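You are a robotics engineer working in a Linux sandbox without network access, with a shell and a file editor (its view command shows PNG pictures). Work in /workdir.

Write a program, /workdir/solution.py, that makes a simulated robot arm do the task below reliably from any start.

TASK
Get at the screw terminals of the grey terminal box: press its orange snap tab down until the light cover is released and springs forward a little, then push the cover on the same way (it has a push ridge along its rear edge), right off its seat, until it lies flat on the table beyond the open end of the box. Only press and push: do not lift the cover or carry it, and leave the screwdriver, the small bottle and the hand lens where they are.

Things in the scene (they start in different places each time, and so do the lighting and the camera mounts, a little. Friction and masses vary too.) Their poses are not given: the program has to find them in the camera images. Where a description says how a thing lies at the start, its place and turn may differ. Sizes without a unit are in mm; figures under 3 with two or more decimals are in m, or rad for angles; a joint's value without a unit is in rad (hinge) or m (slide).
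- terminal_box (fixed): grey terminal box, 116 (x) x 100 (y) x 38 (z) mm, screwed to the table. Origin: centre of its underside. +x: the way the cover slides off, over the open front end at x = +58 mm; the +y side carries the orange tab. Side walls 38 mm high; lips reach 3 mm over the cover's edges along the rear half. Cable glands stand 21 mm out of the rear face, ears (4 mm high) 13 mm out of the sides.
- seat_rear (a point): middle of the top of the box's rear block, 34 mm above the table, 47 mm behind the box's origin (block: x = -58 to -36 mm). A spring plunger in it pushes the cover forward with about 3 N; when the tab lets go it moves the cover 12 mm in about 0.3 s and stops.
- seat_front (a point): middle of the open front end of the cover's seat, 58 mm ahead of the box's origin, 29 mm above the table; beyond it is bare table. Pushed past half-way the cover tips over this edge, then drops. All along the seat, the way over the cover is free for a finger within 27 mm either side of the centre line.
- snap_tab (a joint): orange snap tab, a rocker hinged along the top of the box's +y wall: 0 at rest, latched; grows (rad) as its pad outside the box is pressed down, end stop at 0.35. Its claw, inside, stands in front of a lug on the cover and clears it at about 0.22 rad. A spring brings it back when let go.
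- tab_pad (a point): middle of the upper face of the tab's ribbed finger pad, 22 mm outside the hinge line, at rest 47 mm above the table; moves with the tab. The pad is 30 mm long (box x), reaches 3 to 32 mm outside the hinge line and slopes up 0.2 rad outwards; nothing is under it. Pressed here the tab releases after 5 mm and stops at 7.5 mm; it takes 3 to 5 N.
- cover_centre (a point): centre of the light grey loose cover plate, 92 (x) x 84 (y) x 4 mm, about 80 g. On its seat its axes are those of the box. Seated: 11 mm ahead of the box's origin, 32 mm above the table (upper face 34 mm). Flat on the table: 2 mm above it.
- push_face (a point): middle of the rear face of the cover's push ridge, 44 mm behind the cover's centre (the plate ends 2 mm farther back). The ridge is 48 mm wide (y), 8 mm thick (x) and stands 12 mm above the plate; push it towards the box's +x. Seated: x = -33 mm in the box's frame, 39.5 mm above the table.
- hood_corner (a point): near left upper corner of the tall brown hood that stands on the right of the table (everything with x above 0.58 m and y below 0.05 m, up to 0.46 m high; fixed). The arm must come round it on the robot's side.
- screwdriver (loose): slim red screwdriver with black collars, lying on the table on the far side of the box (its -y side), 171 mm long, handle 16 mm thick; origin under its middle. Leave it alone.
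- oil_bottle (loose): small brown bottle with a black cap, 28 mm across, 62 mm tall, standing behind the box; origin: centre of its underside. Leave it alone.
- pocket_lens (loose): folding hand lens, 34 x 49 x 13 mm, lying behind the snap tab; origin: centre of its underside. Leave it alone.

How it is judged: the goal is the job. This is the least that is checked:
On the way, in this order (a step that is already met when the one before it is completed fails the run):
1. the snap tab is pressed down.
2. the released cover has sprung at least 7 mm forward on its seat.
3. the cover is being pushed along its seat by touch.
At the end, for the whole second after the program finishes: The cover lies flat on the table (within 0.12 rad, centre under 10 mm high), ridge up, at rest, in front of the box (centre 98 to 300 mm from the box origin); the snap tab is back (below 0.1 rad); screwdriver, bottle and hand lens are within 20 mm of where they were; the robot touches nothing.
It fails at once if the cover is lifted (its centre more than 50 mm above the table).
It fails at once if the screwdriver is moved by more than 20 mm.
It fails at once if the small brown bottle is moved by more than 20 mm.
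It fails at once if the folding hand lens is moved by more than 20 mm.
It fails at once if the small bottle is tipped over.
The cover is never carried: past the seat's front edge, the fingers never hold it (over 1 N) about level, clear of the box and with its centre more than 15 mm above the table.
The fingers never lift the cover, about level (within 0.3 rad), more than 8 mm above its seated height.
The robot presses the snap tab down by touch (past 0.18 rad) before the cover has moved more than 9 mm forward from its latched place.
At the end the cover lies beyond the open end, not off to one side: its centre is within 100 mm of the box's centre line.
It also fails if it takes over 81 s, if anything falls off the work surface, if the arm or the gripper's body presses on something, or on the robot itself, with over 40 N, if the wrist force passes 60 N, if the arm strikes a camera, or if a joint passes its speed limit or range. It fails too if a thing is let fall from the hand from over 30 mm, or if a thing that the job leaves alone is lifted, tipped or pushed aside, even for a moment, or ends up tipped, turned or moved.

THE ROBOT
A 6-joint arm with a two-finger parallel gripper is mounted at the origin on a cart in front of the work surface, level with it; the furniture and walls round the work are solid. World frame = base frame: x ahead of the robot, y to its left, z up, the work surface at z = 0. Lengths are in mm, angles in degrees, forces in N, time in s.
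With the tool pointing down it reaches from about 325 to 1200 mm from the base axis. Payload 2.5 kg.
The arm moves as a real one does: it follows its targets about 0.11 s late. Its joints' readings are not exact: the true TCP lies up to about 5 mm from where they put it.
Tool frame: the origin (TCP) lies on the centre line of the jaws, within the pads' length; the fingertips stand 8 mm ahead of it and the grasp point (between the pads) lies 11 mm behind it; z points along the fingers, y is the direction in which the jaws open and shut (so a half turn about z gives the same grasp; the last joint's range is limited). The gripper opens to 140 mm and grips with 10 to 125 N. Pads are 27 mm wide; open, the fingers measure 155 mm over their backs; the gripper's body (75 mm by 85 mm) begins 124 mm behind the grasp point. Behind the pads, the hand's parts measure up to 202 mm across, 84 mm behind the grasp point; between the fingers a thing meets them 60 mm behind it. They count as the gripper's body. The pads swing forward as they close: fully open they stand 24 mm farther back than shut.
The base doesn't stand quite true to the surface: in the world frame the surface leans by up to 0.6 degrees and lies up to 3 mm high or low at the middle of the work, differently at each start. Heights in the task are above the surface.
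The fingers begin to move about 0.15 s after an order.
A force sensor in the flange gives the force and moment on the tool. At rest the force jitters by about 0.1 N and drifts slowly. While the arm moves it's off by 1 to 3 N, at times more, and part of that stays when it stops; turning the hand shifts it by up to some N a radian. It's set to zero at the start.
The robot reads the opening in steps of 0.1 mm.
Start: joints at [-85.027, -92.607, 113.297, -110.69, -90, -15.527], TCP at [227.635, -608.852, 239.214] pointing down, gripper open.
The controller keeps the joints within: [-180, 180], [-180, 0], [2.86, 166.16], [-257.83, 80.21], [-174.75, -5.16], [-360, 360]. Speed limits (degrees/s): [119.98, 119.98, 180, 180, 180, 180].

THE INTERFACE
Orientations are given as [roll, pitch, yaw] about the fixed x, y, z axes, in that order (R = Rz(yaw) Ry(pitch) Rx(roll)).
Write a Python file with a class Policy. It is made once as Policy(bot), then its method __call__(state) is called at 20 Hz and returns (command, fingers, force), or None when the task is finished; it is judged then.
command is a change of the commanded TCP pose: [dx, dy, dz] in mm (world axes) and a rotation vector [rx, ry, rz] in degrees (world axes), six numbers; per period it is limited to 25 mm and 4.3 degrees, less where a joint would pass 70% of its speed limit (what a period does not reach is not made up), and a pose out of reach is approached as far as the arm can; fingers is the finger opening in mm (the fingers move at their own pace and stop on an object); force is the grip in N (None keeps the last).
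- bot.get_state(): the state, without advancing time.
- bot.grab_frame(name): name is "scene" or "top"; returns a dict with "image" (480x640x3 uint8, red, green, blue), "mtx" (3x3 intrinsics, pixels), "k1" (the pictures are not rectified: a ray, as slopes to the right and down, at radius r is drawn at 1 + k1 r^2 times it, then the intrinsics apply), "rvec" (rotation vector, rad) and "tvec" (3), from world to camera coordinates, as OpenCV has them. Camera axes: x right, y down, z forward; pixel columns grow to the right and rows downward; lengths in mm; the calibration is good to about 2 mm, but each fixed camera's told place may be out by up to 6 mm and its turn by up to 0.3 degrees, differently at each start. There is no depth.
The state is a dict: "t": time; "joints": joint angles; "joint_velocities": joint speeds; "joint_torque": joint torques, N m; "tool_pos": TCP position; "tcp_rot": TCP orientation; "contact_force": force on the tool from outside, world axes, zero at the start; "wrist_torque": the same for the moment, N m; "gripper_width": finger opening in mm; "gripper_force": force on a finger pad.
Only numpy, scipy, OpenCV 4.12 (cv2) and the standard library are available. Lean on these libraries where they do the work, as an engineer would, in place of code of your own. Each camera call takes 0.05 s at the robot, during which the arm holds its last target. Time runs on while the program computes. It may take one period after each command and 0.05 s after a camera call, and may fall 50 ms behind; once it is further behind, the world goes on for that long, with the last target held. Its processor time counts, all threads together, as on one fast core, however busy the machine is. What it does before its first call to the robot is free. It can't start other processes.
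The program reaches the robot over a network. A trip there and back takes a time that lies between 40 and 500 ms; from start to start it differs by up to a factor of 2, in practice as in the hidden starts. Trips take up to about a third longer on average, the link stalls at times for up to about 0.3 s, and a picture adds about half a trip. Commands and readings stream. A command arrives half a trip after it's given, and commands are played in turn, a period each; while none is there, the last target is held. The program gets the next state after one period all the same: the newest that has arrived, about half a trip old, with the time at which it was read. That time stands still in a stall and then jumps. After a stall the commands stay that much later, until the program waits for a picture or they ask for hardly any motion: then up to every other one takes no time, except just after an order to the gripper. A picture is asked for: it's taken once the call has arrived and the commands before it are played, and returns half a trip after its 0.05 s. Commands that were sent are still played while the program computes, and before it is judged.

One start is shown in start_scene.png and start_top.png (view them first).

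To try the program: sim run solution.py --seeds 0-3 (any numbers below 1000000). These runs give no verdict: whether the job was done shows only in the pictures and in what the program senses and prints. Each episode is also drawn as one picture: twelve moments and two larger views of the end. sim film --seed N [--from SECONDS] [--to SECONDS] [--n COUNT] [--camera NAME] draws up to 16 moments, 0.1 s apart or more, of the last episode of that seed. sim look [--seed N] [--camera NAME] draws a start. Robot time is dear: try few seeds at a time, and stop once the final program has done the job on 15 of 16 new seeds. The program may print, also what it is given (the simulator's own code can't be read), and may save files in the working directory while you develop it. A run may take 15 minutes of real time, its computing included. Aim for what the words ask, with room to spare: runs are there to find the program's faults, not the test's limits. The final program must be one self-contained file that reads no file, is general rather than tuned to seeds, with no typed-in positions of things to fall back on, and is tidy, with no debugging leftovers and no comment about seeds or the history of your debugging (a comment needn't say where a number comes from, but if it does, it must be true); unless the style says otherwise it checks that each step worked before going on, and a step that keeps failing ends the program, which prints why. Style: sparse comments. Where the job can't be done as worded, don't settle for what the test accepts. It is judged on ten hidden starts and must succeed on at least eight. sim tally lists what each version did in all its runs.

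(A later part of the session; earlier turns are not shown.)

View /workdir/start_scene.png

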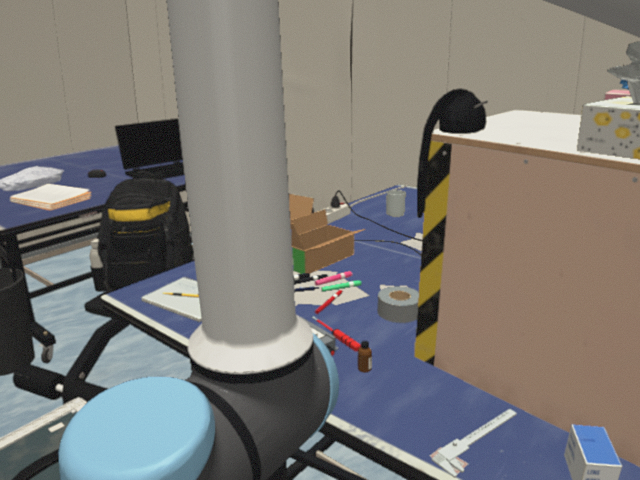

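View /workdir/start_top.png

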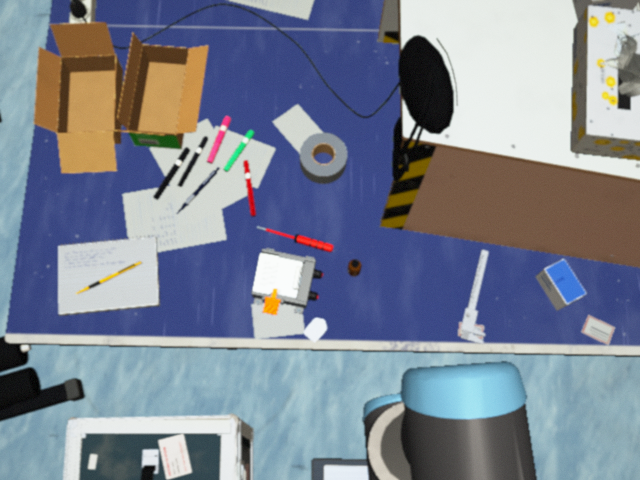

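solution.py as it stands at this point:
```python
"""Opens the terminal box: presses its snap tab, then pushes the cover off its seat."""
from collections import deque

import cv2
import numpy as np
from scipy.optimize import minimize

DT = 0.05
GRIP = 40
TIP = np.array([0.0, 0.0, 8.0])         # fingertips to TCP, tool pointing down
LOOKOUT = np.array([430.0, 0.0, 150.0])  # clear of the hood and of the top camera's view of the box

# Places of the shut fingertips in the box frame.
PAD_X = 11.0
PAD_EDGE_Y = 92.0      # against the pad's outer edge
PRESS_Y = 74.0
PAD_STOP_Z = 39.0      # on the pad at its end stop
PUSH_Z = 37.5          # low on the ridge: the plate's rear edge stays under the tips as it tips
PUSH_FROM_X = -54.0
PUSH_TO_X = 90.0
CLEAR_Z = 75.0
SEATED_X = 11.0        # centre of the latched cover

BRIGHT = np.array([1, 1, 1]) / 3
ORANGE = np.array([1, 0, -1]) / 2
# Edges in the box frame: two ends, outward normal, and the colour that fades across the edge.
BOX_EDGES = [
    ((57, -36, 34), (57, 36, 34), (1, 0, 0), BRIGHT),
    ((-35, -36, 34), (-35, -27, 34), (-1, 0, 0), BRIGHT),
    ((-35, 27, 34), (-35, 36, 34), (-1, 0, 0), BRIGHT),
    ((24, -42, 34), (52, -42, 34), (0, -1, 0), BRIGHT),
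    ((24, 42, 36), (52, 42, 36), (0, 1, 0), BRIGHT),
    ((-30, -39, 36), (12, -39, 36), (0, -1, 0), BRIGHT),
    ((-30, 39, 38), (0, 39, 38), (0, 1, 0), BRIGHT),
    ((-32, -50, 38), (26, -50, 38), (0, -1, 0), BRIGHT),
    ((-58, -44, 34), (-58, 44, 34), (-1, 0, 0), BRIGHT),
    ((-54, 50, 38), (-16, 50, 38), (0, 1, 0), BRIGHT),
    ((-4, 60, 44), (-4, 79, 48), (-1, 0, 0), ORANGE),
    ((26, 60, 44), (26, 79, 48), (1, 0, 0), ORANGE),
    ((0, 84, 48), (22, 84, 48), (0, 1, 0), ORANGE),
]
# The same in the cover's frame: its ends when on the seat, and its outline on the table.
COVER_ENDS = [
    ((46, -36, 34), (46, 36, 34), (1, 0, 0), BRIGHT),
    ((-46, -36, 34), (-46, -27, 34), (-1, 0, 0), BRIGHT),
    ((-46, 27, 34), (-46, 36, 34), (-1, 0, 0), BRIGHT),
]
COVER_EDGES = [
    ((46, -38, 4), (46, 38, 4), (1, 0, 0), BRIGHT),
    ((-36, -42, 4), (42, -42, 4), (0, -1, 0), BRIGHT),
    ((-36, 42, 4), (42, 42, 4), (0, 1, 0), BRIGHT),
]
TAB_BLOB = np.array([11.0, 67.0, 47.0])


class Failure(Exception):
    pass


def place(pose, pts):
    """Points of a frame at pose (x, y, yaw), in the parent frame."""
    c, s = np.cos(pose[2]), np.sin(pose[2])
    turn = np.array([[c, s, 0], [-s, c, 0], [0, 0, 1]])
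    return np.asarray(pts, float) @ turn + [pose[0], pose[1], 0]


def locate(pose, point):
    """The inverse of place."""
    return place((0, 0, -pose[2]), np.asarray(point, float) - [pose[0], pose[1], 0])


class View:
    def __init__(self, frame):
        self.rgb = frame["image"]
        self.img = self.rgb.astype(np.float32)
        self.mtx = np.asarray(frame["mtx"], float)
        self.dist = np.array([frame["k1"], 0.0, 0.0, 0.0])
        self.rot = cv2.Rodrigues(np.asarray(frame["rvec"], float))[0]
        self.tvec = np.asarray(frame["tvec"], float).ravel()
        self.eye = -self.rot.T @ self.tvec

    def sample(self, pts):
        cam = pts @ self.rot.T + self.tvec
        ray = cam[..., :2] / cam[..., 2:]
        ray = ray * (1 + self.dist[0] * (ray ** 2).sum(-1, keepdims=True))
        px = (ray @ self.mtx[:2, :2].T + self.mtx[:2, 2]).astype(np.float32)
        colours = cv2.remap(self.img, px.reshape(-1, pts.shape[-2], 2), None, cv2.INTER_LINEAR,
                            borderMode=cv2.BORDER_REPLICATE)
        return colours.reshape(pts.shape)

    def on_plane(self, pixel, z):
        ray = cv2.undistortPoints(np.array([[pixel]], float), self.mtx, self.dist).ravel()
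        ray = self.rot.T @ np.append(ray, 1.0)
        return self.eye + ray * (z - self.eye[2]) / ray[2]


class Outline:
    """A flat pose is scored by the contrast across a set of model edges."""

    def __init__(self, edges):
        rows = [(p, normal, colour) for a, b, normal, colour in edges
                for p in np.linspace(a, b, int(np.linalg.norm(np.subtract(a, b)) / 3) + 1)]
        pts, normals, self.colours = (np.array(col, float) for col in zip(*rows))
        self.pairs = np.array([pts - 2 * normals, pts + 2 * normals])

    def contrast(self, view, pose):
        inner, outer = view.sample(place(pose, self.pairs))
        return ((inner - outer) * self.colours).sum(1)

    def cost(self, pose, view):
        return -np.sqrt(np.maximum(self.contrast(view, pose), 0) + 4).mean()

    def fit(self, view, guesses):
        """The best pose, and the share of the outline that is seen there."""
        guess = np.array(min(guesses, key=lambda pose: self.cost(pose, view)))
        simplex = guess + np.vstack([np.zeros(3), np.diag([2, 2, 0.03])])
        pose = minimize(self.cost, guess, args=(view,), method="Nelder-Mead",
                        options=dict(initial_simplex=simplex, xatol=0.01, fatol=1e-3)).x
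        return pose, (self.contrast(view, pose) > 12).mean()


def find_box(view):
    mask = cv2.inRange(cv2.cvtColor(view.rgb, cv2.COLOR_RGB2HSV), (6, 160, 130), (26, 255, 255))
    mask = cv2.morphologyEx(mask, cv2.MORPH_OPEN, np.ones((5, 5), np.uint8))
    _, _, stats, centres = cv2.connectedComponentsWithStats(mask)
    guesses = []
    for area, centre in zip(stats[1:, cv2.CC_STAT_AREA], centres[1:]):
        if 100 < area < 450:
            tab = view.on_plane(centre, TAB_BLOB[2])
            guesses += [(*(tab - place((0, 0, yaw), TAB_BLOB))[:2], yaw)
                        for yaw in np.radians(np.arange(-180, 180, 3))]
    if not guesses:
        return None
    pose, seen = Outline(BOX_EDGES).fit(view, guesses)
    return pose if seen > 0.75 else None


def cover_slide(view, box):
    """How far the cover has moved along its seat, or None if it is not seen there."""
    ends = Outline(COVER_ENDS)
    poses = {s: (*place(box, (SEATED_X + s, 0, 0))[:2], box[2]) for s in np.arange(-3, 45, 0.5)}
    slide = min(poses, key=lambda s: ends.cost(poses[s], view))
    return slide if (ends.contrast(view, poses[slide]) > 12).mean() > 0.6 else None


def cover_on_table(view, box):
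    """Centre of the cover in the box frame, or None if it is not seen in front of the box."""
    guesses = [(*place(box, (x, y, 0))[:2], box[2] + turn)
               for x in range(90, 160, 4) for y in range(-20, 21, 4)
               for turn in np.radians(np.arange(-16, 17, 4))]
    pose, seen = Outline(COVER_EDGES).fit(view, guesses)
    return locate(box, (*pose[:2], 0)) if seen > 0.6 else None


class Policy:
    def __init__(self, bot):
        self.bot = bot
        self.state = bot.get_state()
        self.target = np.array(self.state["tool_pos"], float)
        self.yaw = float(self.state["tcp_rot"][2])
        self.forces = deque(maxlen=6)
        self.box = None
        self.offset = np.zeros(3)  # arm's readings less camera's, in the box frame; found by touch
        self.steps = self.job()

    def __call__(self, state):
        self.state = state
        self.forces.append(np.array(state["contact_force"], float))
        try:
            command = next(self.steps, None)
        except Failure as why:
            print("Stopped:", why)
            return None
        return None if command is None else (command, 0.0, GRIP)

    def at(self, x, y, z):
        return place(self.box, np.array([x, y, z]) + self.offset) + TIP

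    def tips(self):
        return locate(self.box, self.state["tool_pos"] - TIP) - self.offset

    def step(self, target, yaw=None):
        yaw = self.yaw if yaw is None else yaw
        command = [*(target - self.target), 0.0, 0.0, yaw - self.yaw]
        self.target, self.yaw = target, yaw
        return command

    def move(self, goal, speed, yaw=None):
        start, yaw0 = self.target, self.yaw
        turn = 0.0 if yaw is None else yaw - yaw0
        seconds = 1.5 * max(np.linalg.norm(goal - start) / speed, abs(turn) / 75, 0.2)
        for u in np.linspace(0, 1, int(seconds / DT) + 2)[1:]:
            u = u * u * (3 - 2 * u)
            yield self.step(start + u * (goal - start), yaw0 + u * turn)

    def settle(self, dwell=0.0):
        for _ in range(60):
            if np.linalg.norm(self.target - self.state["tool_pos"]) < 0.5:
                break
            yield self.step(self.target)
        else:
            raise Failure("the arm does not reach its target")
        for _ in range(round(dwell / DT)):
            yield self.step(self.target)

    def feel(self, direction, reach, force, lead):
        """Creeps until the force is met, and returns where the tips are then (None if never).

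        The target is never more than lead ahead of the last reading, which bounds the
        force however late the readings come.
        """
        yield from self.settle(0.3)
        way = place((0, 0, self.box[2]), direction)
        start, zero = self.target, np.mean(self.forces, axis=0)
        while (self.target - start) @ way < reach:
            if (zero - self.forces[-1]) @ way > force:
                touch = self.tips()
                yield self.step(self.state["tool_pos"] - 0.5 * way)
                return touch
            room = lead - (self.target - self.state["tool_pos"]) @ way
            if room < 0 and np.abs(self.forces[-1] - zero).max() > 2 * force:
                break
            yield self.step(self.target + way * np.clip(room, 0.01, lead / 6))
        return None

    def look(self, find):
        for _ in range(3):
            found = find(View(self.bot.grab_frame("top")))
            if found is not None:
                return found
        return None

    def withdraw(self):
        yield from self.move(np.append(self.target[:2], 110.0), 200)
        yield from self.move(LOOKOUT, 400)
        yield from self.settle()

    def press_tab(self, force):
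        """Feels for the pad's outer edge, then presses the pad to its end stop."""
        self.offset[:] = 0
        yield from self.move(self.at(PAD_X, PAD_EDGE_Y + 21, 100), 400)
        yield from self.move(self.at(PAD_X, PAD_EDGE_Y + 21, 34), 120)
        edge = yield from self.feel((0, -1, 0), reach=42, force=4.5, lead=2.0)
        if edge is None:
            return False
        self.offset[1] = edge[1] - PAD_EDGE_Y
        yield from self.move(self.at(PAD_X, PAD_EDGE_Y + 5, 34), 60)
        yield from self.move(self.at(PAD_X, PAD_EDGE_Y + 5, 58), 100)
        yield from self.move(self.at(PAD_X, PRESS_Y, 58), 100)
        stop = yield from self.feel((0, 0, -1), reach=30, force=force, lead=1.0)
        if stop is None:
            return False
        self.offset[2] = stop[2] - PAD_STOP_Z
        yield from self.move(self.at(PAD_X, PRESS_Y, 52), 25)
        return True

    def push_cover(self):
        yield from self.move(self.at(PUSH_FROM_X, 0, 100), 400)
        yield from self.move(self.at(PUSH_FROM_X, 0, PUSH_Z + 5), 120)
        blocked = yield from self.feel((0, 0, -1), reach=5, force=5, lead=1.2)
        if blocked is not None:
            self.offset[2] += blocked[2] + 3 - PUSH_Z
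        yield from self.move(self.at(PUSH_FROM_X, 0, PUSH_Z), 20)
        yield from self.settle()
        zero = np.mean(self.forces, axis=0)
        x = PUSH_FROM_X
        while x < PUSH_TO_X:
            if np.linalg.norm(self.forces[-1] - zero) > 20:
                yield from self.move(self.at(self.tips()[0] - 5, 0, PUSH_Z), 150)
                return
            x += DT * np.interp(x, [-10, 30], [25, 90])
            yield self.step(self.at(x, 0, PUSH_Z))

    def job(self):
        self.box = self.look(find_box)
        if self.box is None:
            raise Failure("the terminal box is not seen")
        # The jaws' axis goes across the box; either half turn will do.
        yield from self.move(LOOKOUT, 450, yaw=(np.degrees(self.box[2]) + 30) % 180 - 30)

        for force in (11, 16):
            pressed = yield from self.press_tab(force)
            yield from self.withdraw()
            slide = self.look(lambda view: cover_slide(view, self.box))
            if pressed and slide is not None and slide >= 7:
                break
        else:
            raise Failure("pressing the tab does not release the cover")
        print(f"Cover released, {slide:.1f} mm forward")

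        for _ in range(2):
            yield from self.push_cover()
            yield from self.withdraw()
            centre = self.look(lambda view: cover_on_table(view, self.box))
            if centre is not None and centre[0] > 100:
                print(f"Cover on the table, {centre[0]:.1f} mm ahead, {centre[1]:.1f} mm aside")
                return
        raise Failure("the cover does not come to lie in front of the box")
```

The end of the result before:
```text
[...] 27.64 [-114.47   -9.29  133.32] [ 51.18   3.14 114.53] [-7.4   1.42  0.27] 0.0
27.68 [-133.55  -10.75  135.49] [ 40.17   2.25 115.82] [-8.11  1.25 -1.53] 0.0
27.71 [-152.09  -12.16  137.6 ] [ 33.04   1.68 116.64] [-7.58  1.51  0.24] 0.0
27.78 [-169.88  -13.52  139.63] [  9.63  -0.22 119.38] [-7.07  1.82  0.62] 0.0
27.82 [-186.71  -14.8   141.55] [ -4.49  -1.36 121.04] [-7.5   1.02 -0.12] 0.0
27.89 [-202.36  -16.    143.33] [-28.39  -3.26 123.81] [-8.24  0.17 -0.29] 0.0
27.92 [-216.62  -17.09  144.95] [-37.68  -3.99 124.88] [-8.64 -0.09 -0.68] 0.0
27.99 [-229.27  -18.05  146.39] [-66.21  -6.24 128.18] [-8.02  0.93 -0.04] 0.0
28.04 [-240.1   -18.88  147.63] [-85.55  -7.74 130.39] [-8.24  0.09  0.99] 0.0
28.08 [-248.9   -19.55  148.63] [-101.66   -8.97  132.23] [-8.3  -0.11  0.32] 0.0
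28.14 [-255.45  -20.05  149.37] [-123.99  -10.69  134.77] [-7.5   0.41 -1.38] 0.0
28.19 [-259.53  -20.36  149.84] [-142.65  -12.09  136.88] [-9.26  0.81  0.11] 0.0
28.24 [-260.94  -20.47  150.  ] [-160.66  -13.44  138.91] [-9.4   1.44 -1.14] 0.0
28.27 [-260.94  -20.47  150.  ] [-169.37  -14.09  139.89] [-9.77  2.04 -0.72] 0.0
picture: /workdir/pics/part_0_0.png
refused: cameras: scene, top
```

```bash
cd /workdir; python3 - <<'E'
import cv2,numpy as np
im=cv2.imread('pics/part_0_0.png');print(im.shape)
h,w=im.shape[0]//4,im.shape[1]//4
T=[cv2.resize(im[r*h+int(.58*h):r*h+int(.78*h),c*w+int(.41*w):c*w+int(.59*w)],(432,360),interpolation=cv2.INTER_CUBIC) for r in range(4) for c in range(4)]
cv2.imwrite('dev/a.png',cv2.convertScaleAbs(np.vstack([np.hstack(T[i:i+4]) for i in range(0,16,4)]),alpha=1.6))
im=cv2.imread('pics/film_14_0.png')
cv2.imwrite('dev/b.png',np.hstack([cv2.resize(im[860:980,230:350],None,fx=7,fy=7,interpolation=cv2.INTER_CUBIC),cv2.resize(im[930:1050,850:970],None,fx=7,fy=7,interpolation=cv2.INTER_CUBIC)]))
E
```

View /workdir/dev/a.png

View /workdir/dev/b.png

```text
(900, 1200, 3)
```

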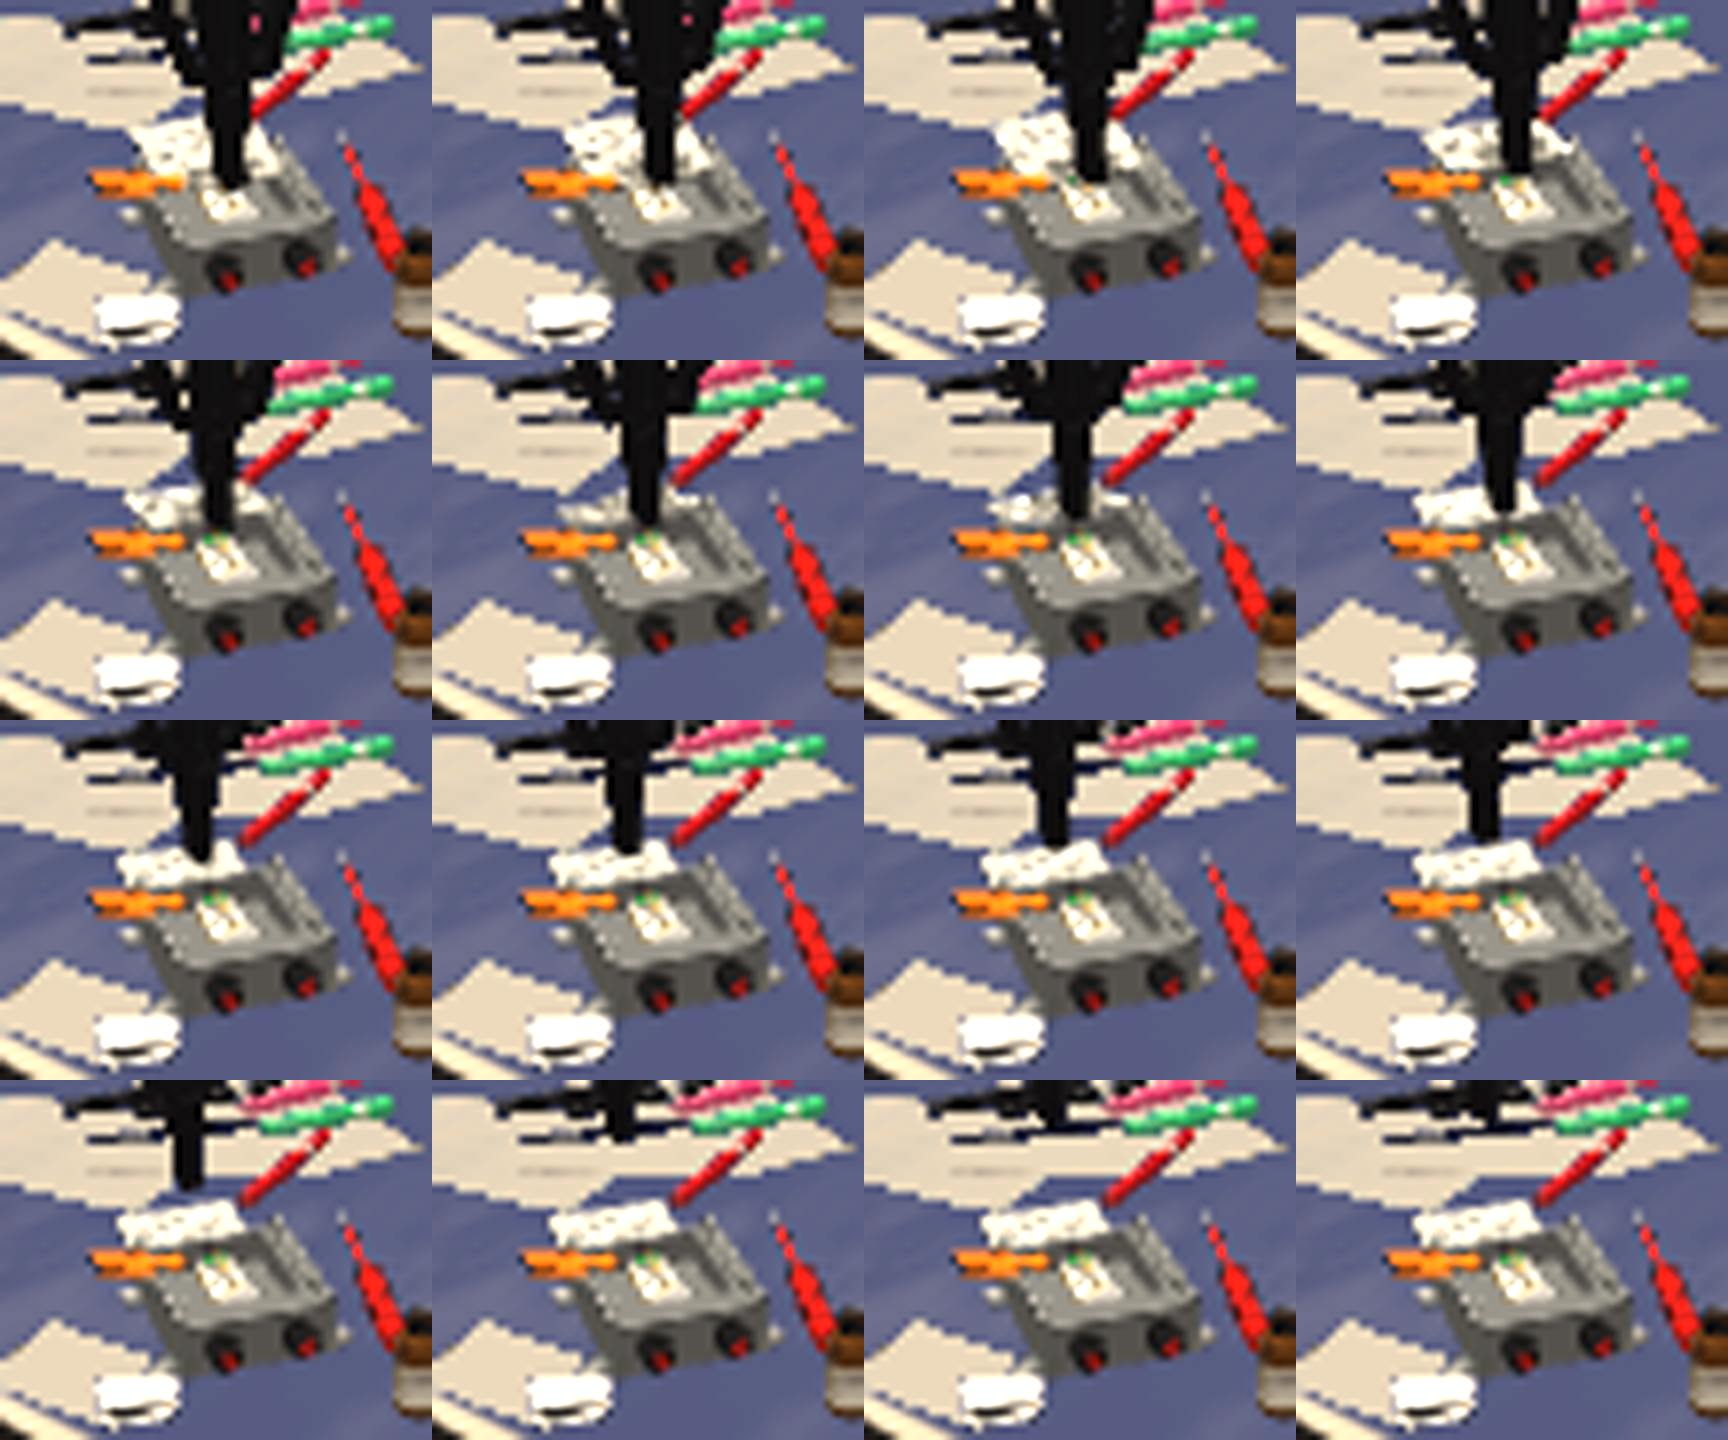

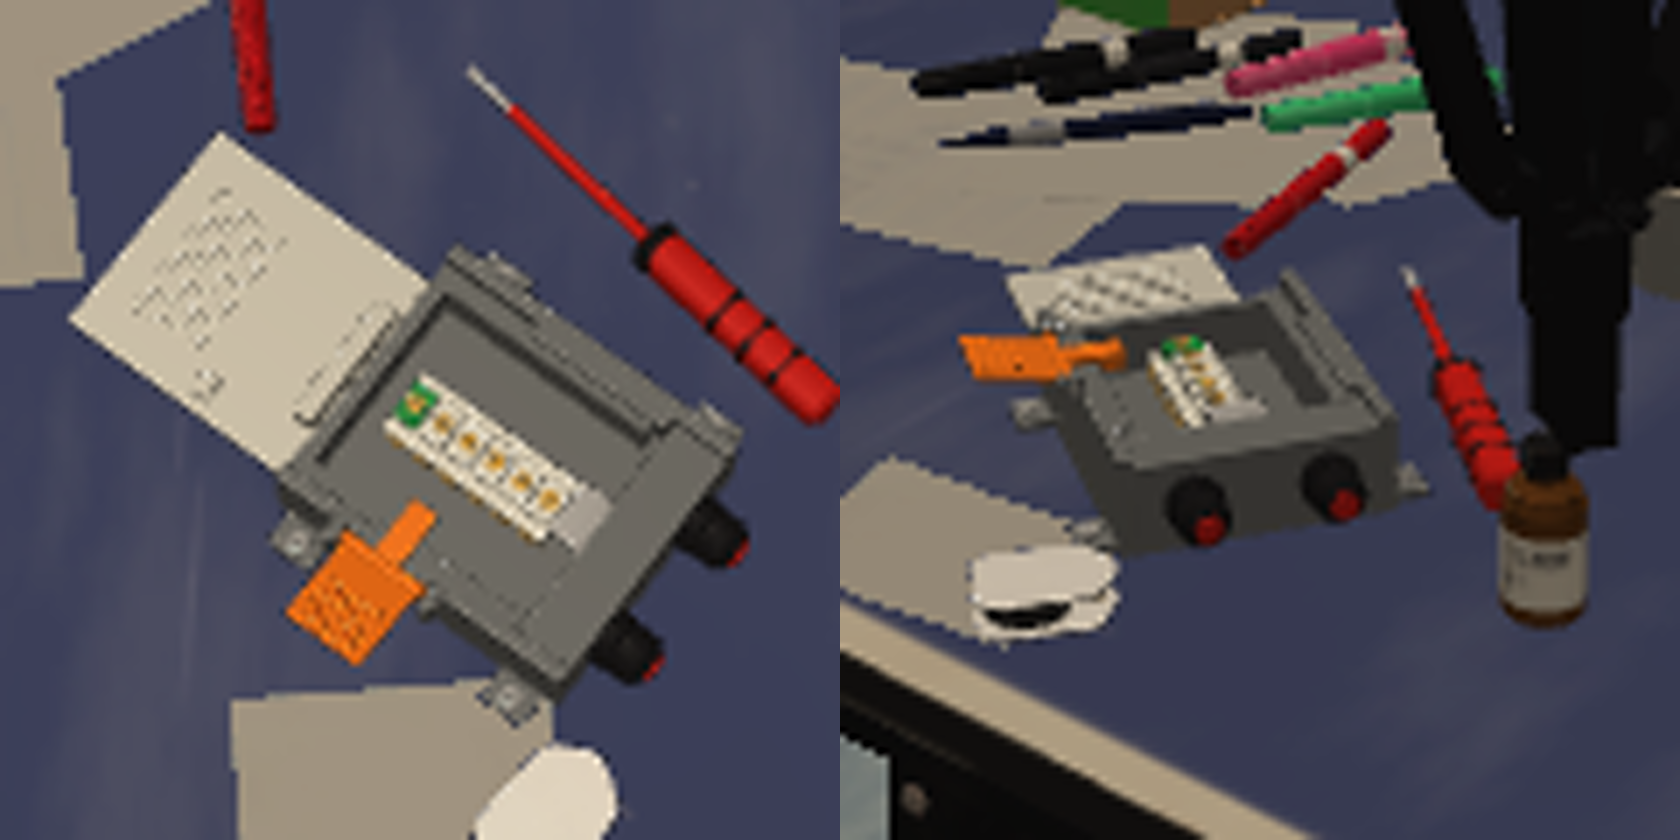

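```bash
cd /workdir; python3 - <<'E'
s=open('solution.py').read()
a=s.index('def cover_on_table'); b=s.index('class Policy')
s=s[:a]+'''def cover_outline(tilt):
    """The cover's front and side edges, with its front on the table and its rear raised."""
    def corner(x, y):
        back = 46 - x
        return (46 - back * np.cos(tilt), y, 4 + back * np.sin(tilt))

    return Outline([(corner(46, -38), corner(46, 38), (1, 0, 0), BRIGHT),
                    (corner(-36, -42), corner(42, -42), (0, -1, 0), BRIGHT),
                    (corner(-36, 42), corner(42, 42), (0, 1, 0), BRIGHT)])


def cover_on_table(view, box):
    """The cover's x and y in the box frame and its tilt, or None if it is not in front of the box."""
    guesses = [(*place(box, (x, y, 0))[:2], box[2] + turn)
               for x in range(90, 150, 3) for y in range(-18, 19, 3)
               for turn in np.radians(np.arange(-12, 13, 4))]
    rough, _ = cover_outline(0).fit(view, guesses)
    fits = []
    for tilt in np.arange(-0.09, 0.4, 0.03):
        outline = cover_outline(tilt)
        pose, seen = outline.fit(view, [rough])
        fits.append((outline.cost(pose, view), tilt, seen, pose))
    _, tilt, seen, pose = min(fits, key=lambda fit: fit[0])
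    return (*locate(box, (*pose[:2], 0))[:2], tilt) if seen > 0.6 else None


'''+s[b:]
a=s.index('COVER_EDGES = ['); b=s.index('TAB_BLOB =')
s=s[:a]+s[b:]
s=s.replace('{centre[1]:.1f} mm aside"','{centre[1]:.1f} mm aside, tilt {centre[2]:.2f}"')
open('solution.py','w').write(s)
E
cat solution.py dev/wrap.txt | sed 's/\[25, 90\]/[25, 10]/' > dev/w.py; sim run dev/w.py --seeds 1-4
```

```text
seed 1: ran (40.71 s, 0.1 s of it while the program computed)
  peaks (forces smoothed over 0.04 s; joint_speed as a share of its limit): {'wrist_N': 21.1, 'joint_speed': 0.46}
  printed:
    Cover released, 11.0 mm forward
    Cover on the table, 103.4 mm ahead, -2.5 mm aside, tilt -0.03
    log 3 box [474.94 359.19   2.03] offset [0.  3.3 0.1]
seed 2: ran (36.88 s, 0.09 s of it while the program computed)
  peaks (forces smoothed over 0.04 s; joint_speed as a share of its limit): {'wrist_N': 21.4, 'joint_speed': 0.44}
  printed:
    Cover released, 11.0 mm forward
    Cover on the table, 104.5 mm ahead, -1.2 mm aside, tilt 0.12
    log 1 box [511.8  218.78   1.09] offset [ 0.   6.9 -1.2]
seed 3: ran (37.9 s, 0.09 s of it while the program computed)
  peaks (forces smoothed over 0.04 s; joint_speed as a share of its limit): {'wrist_N': 22.5, 'joint_speed': 0.44}
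  printed:
    Cover released, 11.5 mm forward
    Cover on the table, 104.0 mm ahead, -2.2 mm aside, tilt 0.09
    log 2 box [503.71 200.59   1.63] offset [ 0.   2.9 -4.3]
seed 4: ran (37.24 s, 0.1 s of it while the program computed)
  peaks (forces smoothed over 0.04 s; joint_speed as a share of its limit): {'wrist_N': 19.79, 'joint_speed': 0.42}
  printed:
    Cover released, 11.0 mm forward
    Cover on the table, 103.0 mm ahead, -1.0 mm aside, tilt 0.09
    log 4 box [561.75 202.11   1.07] offset [ 0.  -3.4  2.5]
seed 1 drawn, picture: /workdir/pics/film_18_1.png
seed 2 drawn, picture: /workdir/pics/film_18_2.png
seed 3 drawn, picture: /workdir/pics/film_18_3.png
seed 4 drawn, picture: /workdir/pics/film_18_4.png
4 run
```

```bash
cd /workdir; cat > dev/ends.py <<'E'
import cv2,numpy as np,sys
T=[]
for f in sys.argv[1:]:
    im=cv2.imread(f)
    t=np.vstack([cv2.resize(im[850:1010,180:370],(475,400),interpolation=cv2.INTER_CUBIC),cv2.resize(im[945:1045,820:960],(475,340),interpolation=cv2.INTER_CUBIC)])
    t=cv2.convertScaleAbs(t,alpha=1.3); cv2.putText(t,f.split('_')[-1][:-4],(5,25),0,.8,(0,255,0),2); T.append(t)
while len(T)%4: T.append(T[0]*0)
cv2.imwrite('dev/b.png',np.vstack([np.hstack(T[i:i+4]) for i in range(0,len(T),4)]))
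E
python3 dev/ends.py pics/film_18_*.png; sim tally
```

View /workdir/dev/b.png

```text
version 1, dev/grab.py: 12 runs, on seeds 0-11; peak wrist force 0 N, highest fall 0 mm, largest shift of a thing to be left alone 1 mm
version 2, dev/e1.py: 1 runs, on seeds 0; peak wrist force 49 N, highest fall 0 mm, largest shift of a thing to be left alone 0 mm
version 3, dev/w.py: 1 runs, on seeds 0; peak wrist force 21 N, highest fall 6 mm, largest shift of a thing to be left alone 0 mm
version 4, dev/w.py: 4 runs, on seeds 1-4; peak wrist force 22 N, highest fall 3 mm, largest shift of a thing to be left alone 1 mm
The program as it stands hasn't run.
```

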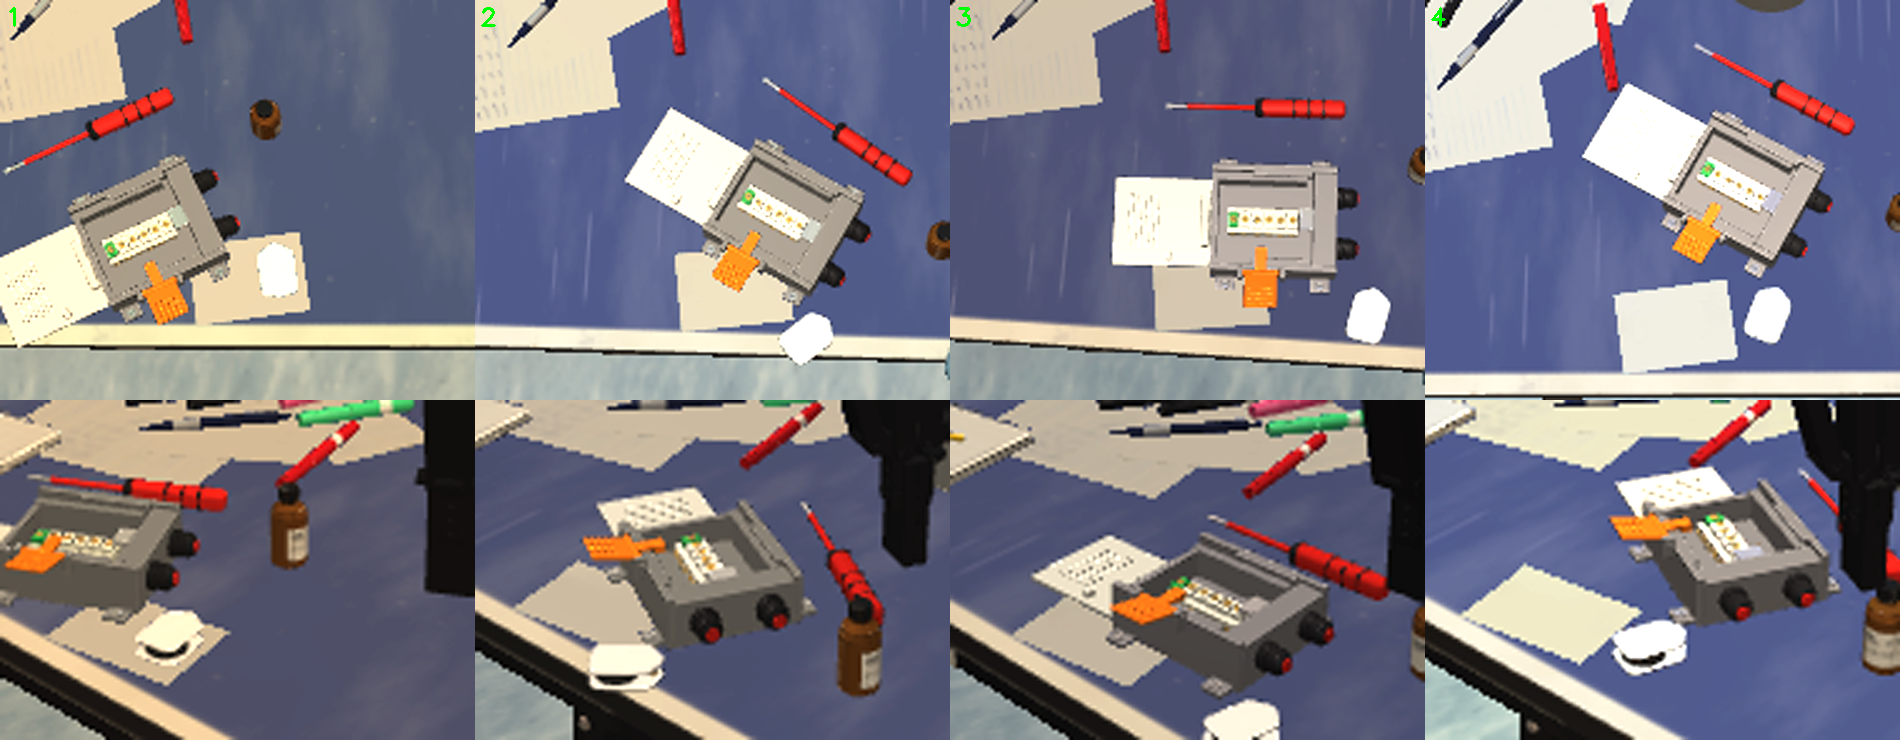

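```bash
cd /workdir; python3 - <<'E'
s=open('solution.py').read()
s=s.replace('''                return
            x += DT''','''                return False
            x += DT''').replace('''            yield self.step(self.at(x, 0, PUSH_Z))
''','''            yield self.step(self.at(x, 0, PUSH_Z))
        return True

    def cover_lies_flat(self):
        """Touches the plate ahead of its ridge; the forward slant eases a leaning cover off the box."""
        yield from self.move(self.at(PLATE_X, 0, PUSH_Z), 90)
        yield from self.move(self.at(PLATE_X, 0, 27), 60)
        for force in (4, 9, 9):
            touch = yield from self.feel((0.28, 0, -0.96), reach=30, force=force, lead=1.1)
            print("plate", touch)
            if touch is None or touch[2] < FLAT_BELOW_Z:
                break
        return touch is not None and touch[2] < FLAT_BELOW_Z
''').replace('CLEAR_Z = 75.0\n','PLATE_X = 102.0\nFLAT_BELOW_Z = 7.5\n')
s=s.replace('''            yield from self.push_cover()
''','''            flat = (yield from self.push_cover()) and (yield from self.cover_lies_flat())
''').replace('if centre is not None and centre[0] > 100','if flat and centre is not None and centre[0] > 100')
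open('solution.py','w').write(s)
E
cat solution.py dev/wrap.txt | sed 's/\[25, 90\]/[25, 10]/' > dev/w.py; sim run dev/w.py --seeds 2-5
```

```text
seed 2: ran (45.67 s, 0.08 s of it while the program computed)
  peaks (forces smoothed over 0.04 s; joint_speed as a share of its limit): {'wrist_N': 21.4, 'joint_speed': 0.44}
  printed:
    Cover released, 11.0 mm forward
    plate [ 1.08655957e+02 -7.32190676e-02  4.44683149e+00]
    Cover on the table, 105.1 mm ahead, -1.4 mm aside, tilt 0.15
    log 6 box [511.8  218.78   1.09] offset [ 0.   6.9 -1.2]
seed 3: ran (46.18 s, 0.09 s of it while the program computed)
  peaks (forces smoothed over 0.04 s; joint_speed as a share of its limit): {'wrist_N': 22.5, 'joint_speed': 0.44}
  printed:
    Cover released, 11.5 mm forward
    plate [ 1.08475847e+02 -4.97845217e-02  4.82258211e+00]
    Cover on the table, 104.2 mm ahead, -1.3 mm aside, tilt 0.24
    log 5 box [503.71 200.59   1.63] offset [ 0.   2.9 -4.3]
seed 4: ran (46.23 s, 0.08 s of it while the program computed)
  peaks (forces smoothed over 0.04 s; joint_speed as a share of its limit): {'wrist_N': 19.79, 'joint_speed': 0.42}
  printed:
    Cover released, 11.0 mm forward
    plate [ 1.08998020e+02 -4.49116726e-02  3.08400388e+00]
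    Cover on the table, 103.6 mm ahead, -1.1 mm aside, tilt 0.12
    log 7 box [561.75 202.11   1.07] offset [ 0.  -3.4  2.5]
seed 5: ran (48.55 s, 0.1 s of it while the program computed)
  peaks (forces smoothed over 0.04 s; joint_speed as a share of its limit): {'wrist_N': 20.95, 'joint_speed': 0.42}
  printed:
    Cover released, 11.0 mm forward
    plate [ 1.08628429e+02 -7.26322199e-02  4.46187981e+00]
    Cover on the table, 104.4 mm ahead, -2.2 mm aside, tilt 0.06
    log 8 box [583.03 224.86   1.3 ] offset [ 0.   2.7 -1.1]
seed 2 drawn, picture: /workdir/pics/film_22_2.png
seed 3 drawn, picture: /workdir/pics/film_22_3.png
seed 4 drawn, picture: /workdir/pics/film_22_4.png
seed 5 drawn, picture: /workdir/pics/film_22_5.png
4 run
```

```bash
cd /workdir; python3 - <<'E'
s=open('solution.py').read()
a=s.index('DT = 0.05'); b=s.index('BRIGHT =')
s=s[:a]+'''DT = 0.05
GRIP = 40
PUSH_SPEED = 30.0
LAST_RETRY_TIME = 55.0
TIP = np.array([0.0, 0.0, 8.0])  # from the fingertips to the TCP, tool pointing down
LOOKOUT = np.array([430.0, 0.0, 150.0])  # the arm is out of the top camera's way here
PAST_HOOD = np.array([440.0, 170.0, 130.0])

# Places of the shut fingertips in the box frame.
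PAD_X = 11.0
PAD_EDGE_Y = 92.0  # against the pad's outer edge
PRESS_Y = 74.0
PAD_STOP_Z = 39.0  # on the pad at its end stop
REAR_BLOCK_Z = 34.0
PUSH_Z = 37.5  # low on the ridge, so that the tipping cover cannot rear up
PUSH_FROM_X = -59.0
PUSH_TO_X = 90.0
PLATE_X = 106.0
FLAT_BELOW_Z = 7.5
TRAVEL_Z = 100.0

'''+s[b:]
a=s.index('# The same in the cover'); b=s.index('class Failure')
s=s[:a]+'''# The cover's edges in its own frame: on the seat, and on the table.
SEATED_COVER_EDGES = [
    ((46, -36, 34), (46, 36, 34), (1, 0, 0), BRIGHT),
    ((-46, -36, 34), (-46, -27, 34), (-1, 0, 0), BRIGHT),
    ((-46, 27, 34), (-46, 36, 34), (-1, 0, 0), BRIGHT),
]
LYING_COVER_EDGES = [
    ((46, -38, 4), (46, 38, 4), (1, 0, 0), BRIGHT),
    ((-36, -42, 4), (42, -42, 4), (0, -1, 0), BRIGHT),
    ((-36, 42, 4), (42, 42, 4), (0, 1, 0), BRIGHT),
]
SEATED_X = 11.0
TAB_BLOB = np.array([11.0, 67.0, 47.0])  # middle of the orange patch, in the box frame


'''+s[b:]
s=s.replace('Outline(COVER_ENDS)','Outline(SEATED_COVER_EDGES)')
a=s.index('def cover_outline'); b=s.index('class Policy')
s=s[:a]+'''def cover_on_table(view, box):
    """The cover's centre in the box frame, or None if it is not seen in front of the box."""
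    guesses = [(*place(box, (x, y, 0))[:2], box[2] + turn)
               for x in range(90, 150, 3) for y in range(-18, 19, 3)
               for turn in np.radians(np.arange(-12, 13, 4))]
    pose, seen = Outline(LYING_COVER_EDGES).fit(view, guesses)
    centre = locate(box, (*pose[:2], 0))
    return centre if seen > 0.6 and centre[0] > 100 else None


'''+s[b:]
s=s.replace('''            if room < 0 and np.abs(self.forces[-1] - zero).max() > 2 * force:
                break
''','')
s=s.replace("# arm's readings less camera's, in the box frame; found by touch","# camera-to-arm error in the box frame, found by touch")
a=s.index('    def withdraw')
s=s[:a]+'''    def approach(self, x, y, z):
        yield from self.move(PAST_HOOD, 400)
        yield from self.move(self.at(x, y, TRAVEL_Z), 350)
        yield from self.move(self.at(x, y, z), 120)

    def withdraw(self):
        yield from self.move(np.append(self.target[:2], TRAVEL_Z + TIP[2]), 200)
        yield from self.move(PAST_HOOD, 350)
        yield from self.move(LOOKOUT, 400)
        yield from self.settle()

    def press_tab(self, force):
        """Feels for the pad's outer edge, then presses the pad to its end stop."""
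        self.offset[:] = 0
        yield from self.approach(PAD_X, PAD_EDGE_Y + 21, 34)
        edge = yield from self.feel((0, -1, 0), reach=42, force=4.5, lead=2.0)
        if edge is None:
            return False
        self.offset[1] = edge[1] - PAD_EDGE_Y
        yield from self.move(self.at(PAD_X, PAD_EDGE_Y + 5, 34), 60)
        yield from self.move(self.at(PAD_X, PAD_EDGE_Y + 5, 59), 100)
        yield from self.move(self.at(PAD_X, PRESS_Y, 59), 100)
        stop = yield from self.feel((0, 0, -1), reach=31, force=force, lead=1.0)
        if stop is None:
            return False
        self.offset[2] = stop[2] - PAD_STOP_Z
        yield from self.move(self.at(PAD_X, PRESS_Y, 52), 25)
        return True

    def push_cover(self):
        """Pushes the ridge along the seat and past its edge; False if something blocks the way."""
        yield from self.approach(PUSH_FROM_X, 0, PUSH_Z + 5)
        block = yield from self.feel((0, 0, -1), reach=5, force=5, lead=1.2)
        if block is not None:
            self.offset[2] += block[2] - REAR_BLOCK_Z
        yield from self.move(self.at(PUSH_FROM_X, 0, PUSH_Z), 20)
        yield from self.settle()
        zero = np.mean(self.forces, axis=0)
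        for x in np.arange(PUSH_FROM_X, PUSH_TO_X, PUSH_SPEED * DT):
            if np.linalg.norm(self.forces[-1] - zero) > 12:
                back = self.at(self.tips()[0] - 3, 0, PUSH_Z)
                yield self.step(self.target + (back - self.target) / 2)
                yield self.step(back)
                return False
            yield self.step(self.at(x, 0, PUSH_Z))
        return True

    def touch_plate(self):
        """The plate's height if it lies flat, else None. The slant eases a leaning cover forward."""
        yield from self.move(self.at(PLATE_X, 0, PUSH_Z), 60)
        yield from self.move(self.at(PLATE_X, 0, 27), 60)
        for force in (4, 9, 9):
            touch = yield from self.feel((0.28, 0, -0.96), reach=30, force=force, lead=1.1)
            if touch is None:
                break
            if touch[2] < FLAT_BELOW_Z:
                return touch[2]
        return None

    def release_cover(self):
        for force in (11, 16):
            pressed = yield from self.press_tab(force)
            yield from self.withdraw()
            slide = self.look(lambda view: cover_slide(view, self.box))
            if pressed and slide is not None and slide >= 7:
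                print(f"Cover released: it sprang {slide:.1f} mm forward")
                return
        raise Failure("the cover is not seen to spring forward" if pressed
                      else "the snap tab is not found by touch")

    def remove_cover(self):
        for _ in range(2):
            pushed = yield from self.push_cover()
            height = (yield from self.touch_plate()) if pushed else None
            yield from self.withdraw()
            centre = self.look(lambda view: cover_on_table(view, self.box))
            if height is not None and centre is not None:
                print(f"Cover flat on the table: {centre[0]:.1f} mm ahead, "
                      f"{centre[1]:.1f} mm aside, upper face {height:.1f} mm high")
                return
            if self.state["t"] > LAST_RETRY_TIME:
                break
        raise Failure("the cover is not found lying flat in front of the box" if pushed
                      else "the push is blocked")

    def job(self):
        self.box = self.look(find_box)
        if self.box is None:
            raise Failure("the terminal box is not seen")
        # The jaws' axis goes across the box; either half turn will do.
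        yield from self.move(LOOKOUT, 450, yaw=(np.degrees(self.box[2]) + 30) % 180 - 30)
        yield from self.release_cover()
        yield from self.remove_cover()
'''
open('solution.py','w').write(s)
E
sim run solution.py --seeds 100-103; python3 dev/ends.py $(ls -t pics/film_*_10[0-3].png | head -4|sort)
```

View /workdir/dev/b.png

```text
seed 100: ran (41.2 s)
  peaks (forces smoothed over 0.04 s; joint_speed as a share of its limit): {'wrist_N': 21.67, 'joint_speed': 0.44}
  printed:
    Cover released: it sprang 10.5 mm forward
    Cover flat on the table: 103.5 mm ahead, -1.4 mm aside, upper face 3.2 mm high
seed 101: ran (43.97 s)
  peaks (forces smoothed over 0.04 s; joint_speed as a share of its limit): {'wrist_N': 23.47, 'joint_speed': 0.44}
  printed:
    Cover released: it sprang 11.0 mm forward
    Cover flat on the table: 104.5 mm ahead, -2.9 mm aside, upper face 4.1 mm high
seed 102: ran (42.74 s)
  peaks (forces smoothed over 0.04 s; joint_speed as a share of its limit): {'wrist_N': 22.06, 'joint_speed': 0.44}
  printed:
    Cover released: it sprang 11.0 mm forward
    Cover flat on the table: 104.6 mm ahead, -2.5 mm aside, upper face 4.4 mm high
seed 103: ran (43.02 s)
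  peaks (forces smoothed over 0.04 s; joint_speed as a share of its limit): {'wrist_N': 22.18, 'joint_speed': 0.44}
  printed:
    Cover released: it sprang 10.5 mm forward
    Cover flat on the table: 105.1 mm ahead, -2.0 mm aside, upper face 4.1 mm high
seed 100 drawn, picture: /workdir/pics/film_26_100.png
seed 101 drawn, picture: /workdir/pics/film_26_101.png
seed 102 drawn, picture: /workdir/pics/film_26_102.png
seed 103 drawn, picture: /workdir/pics/film_26_103.png
4 run
```

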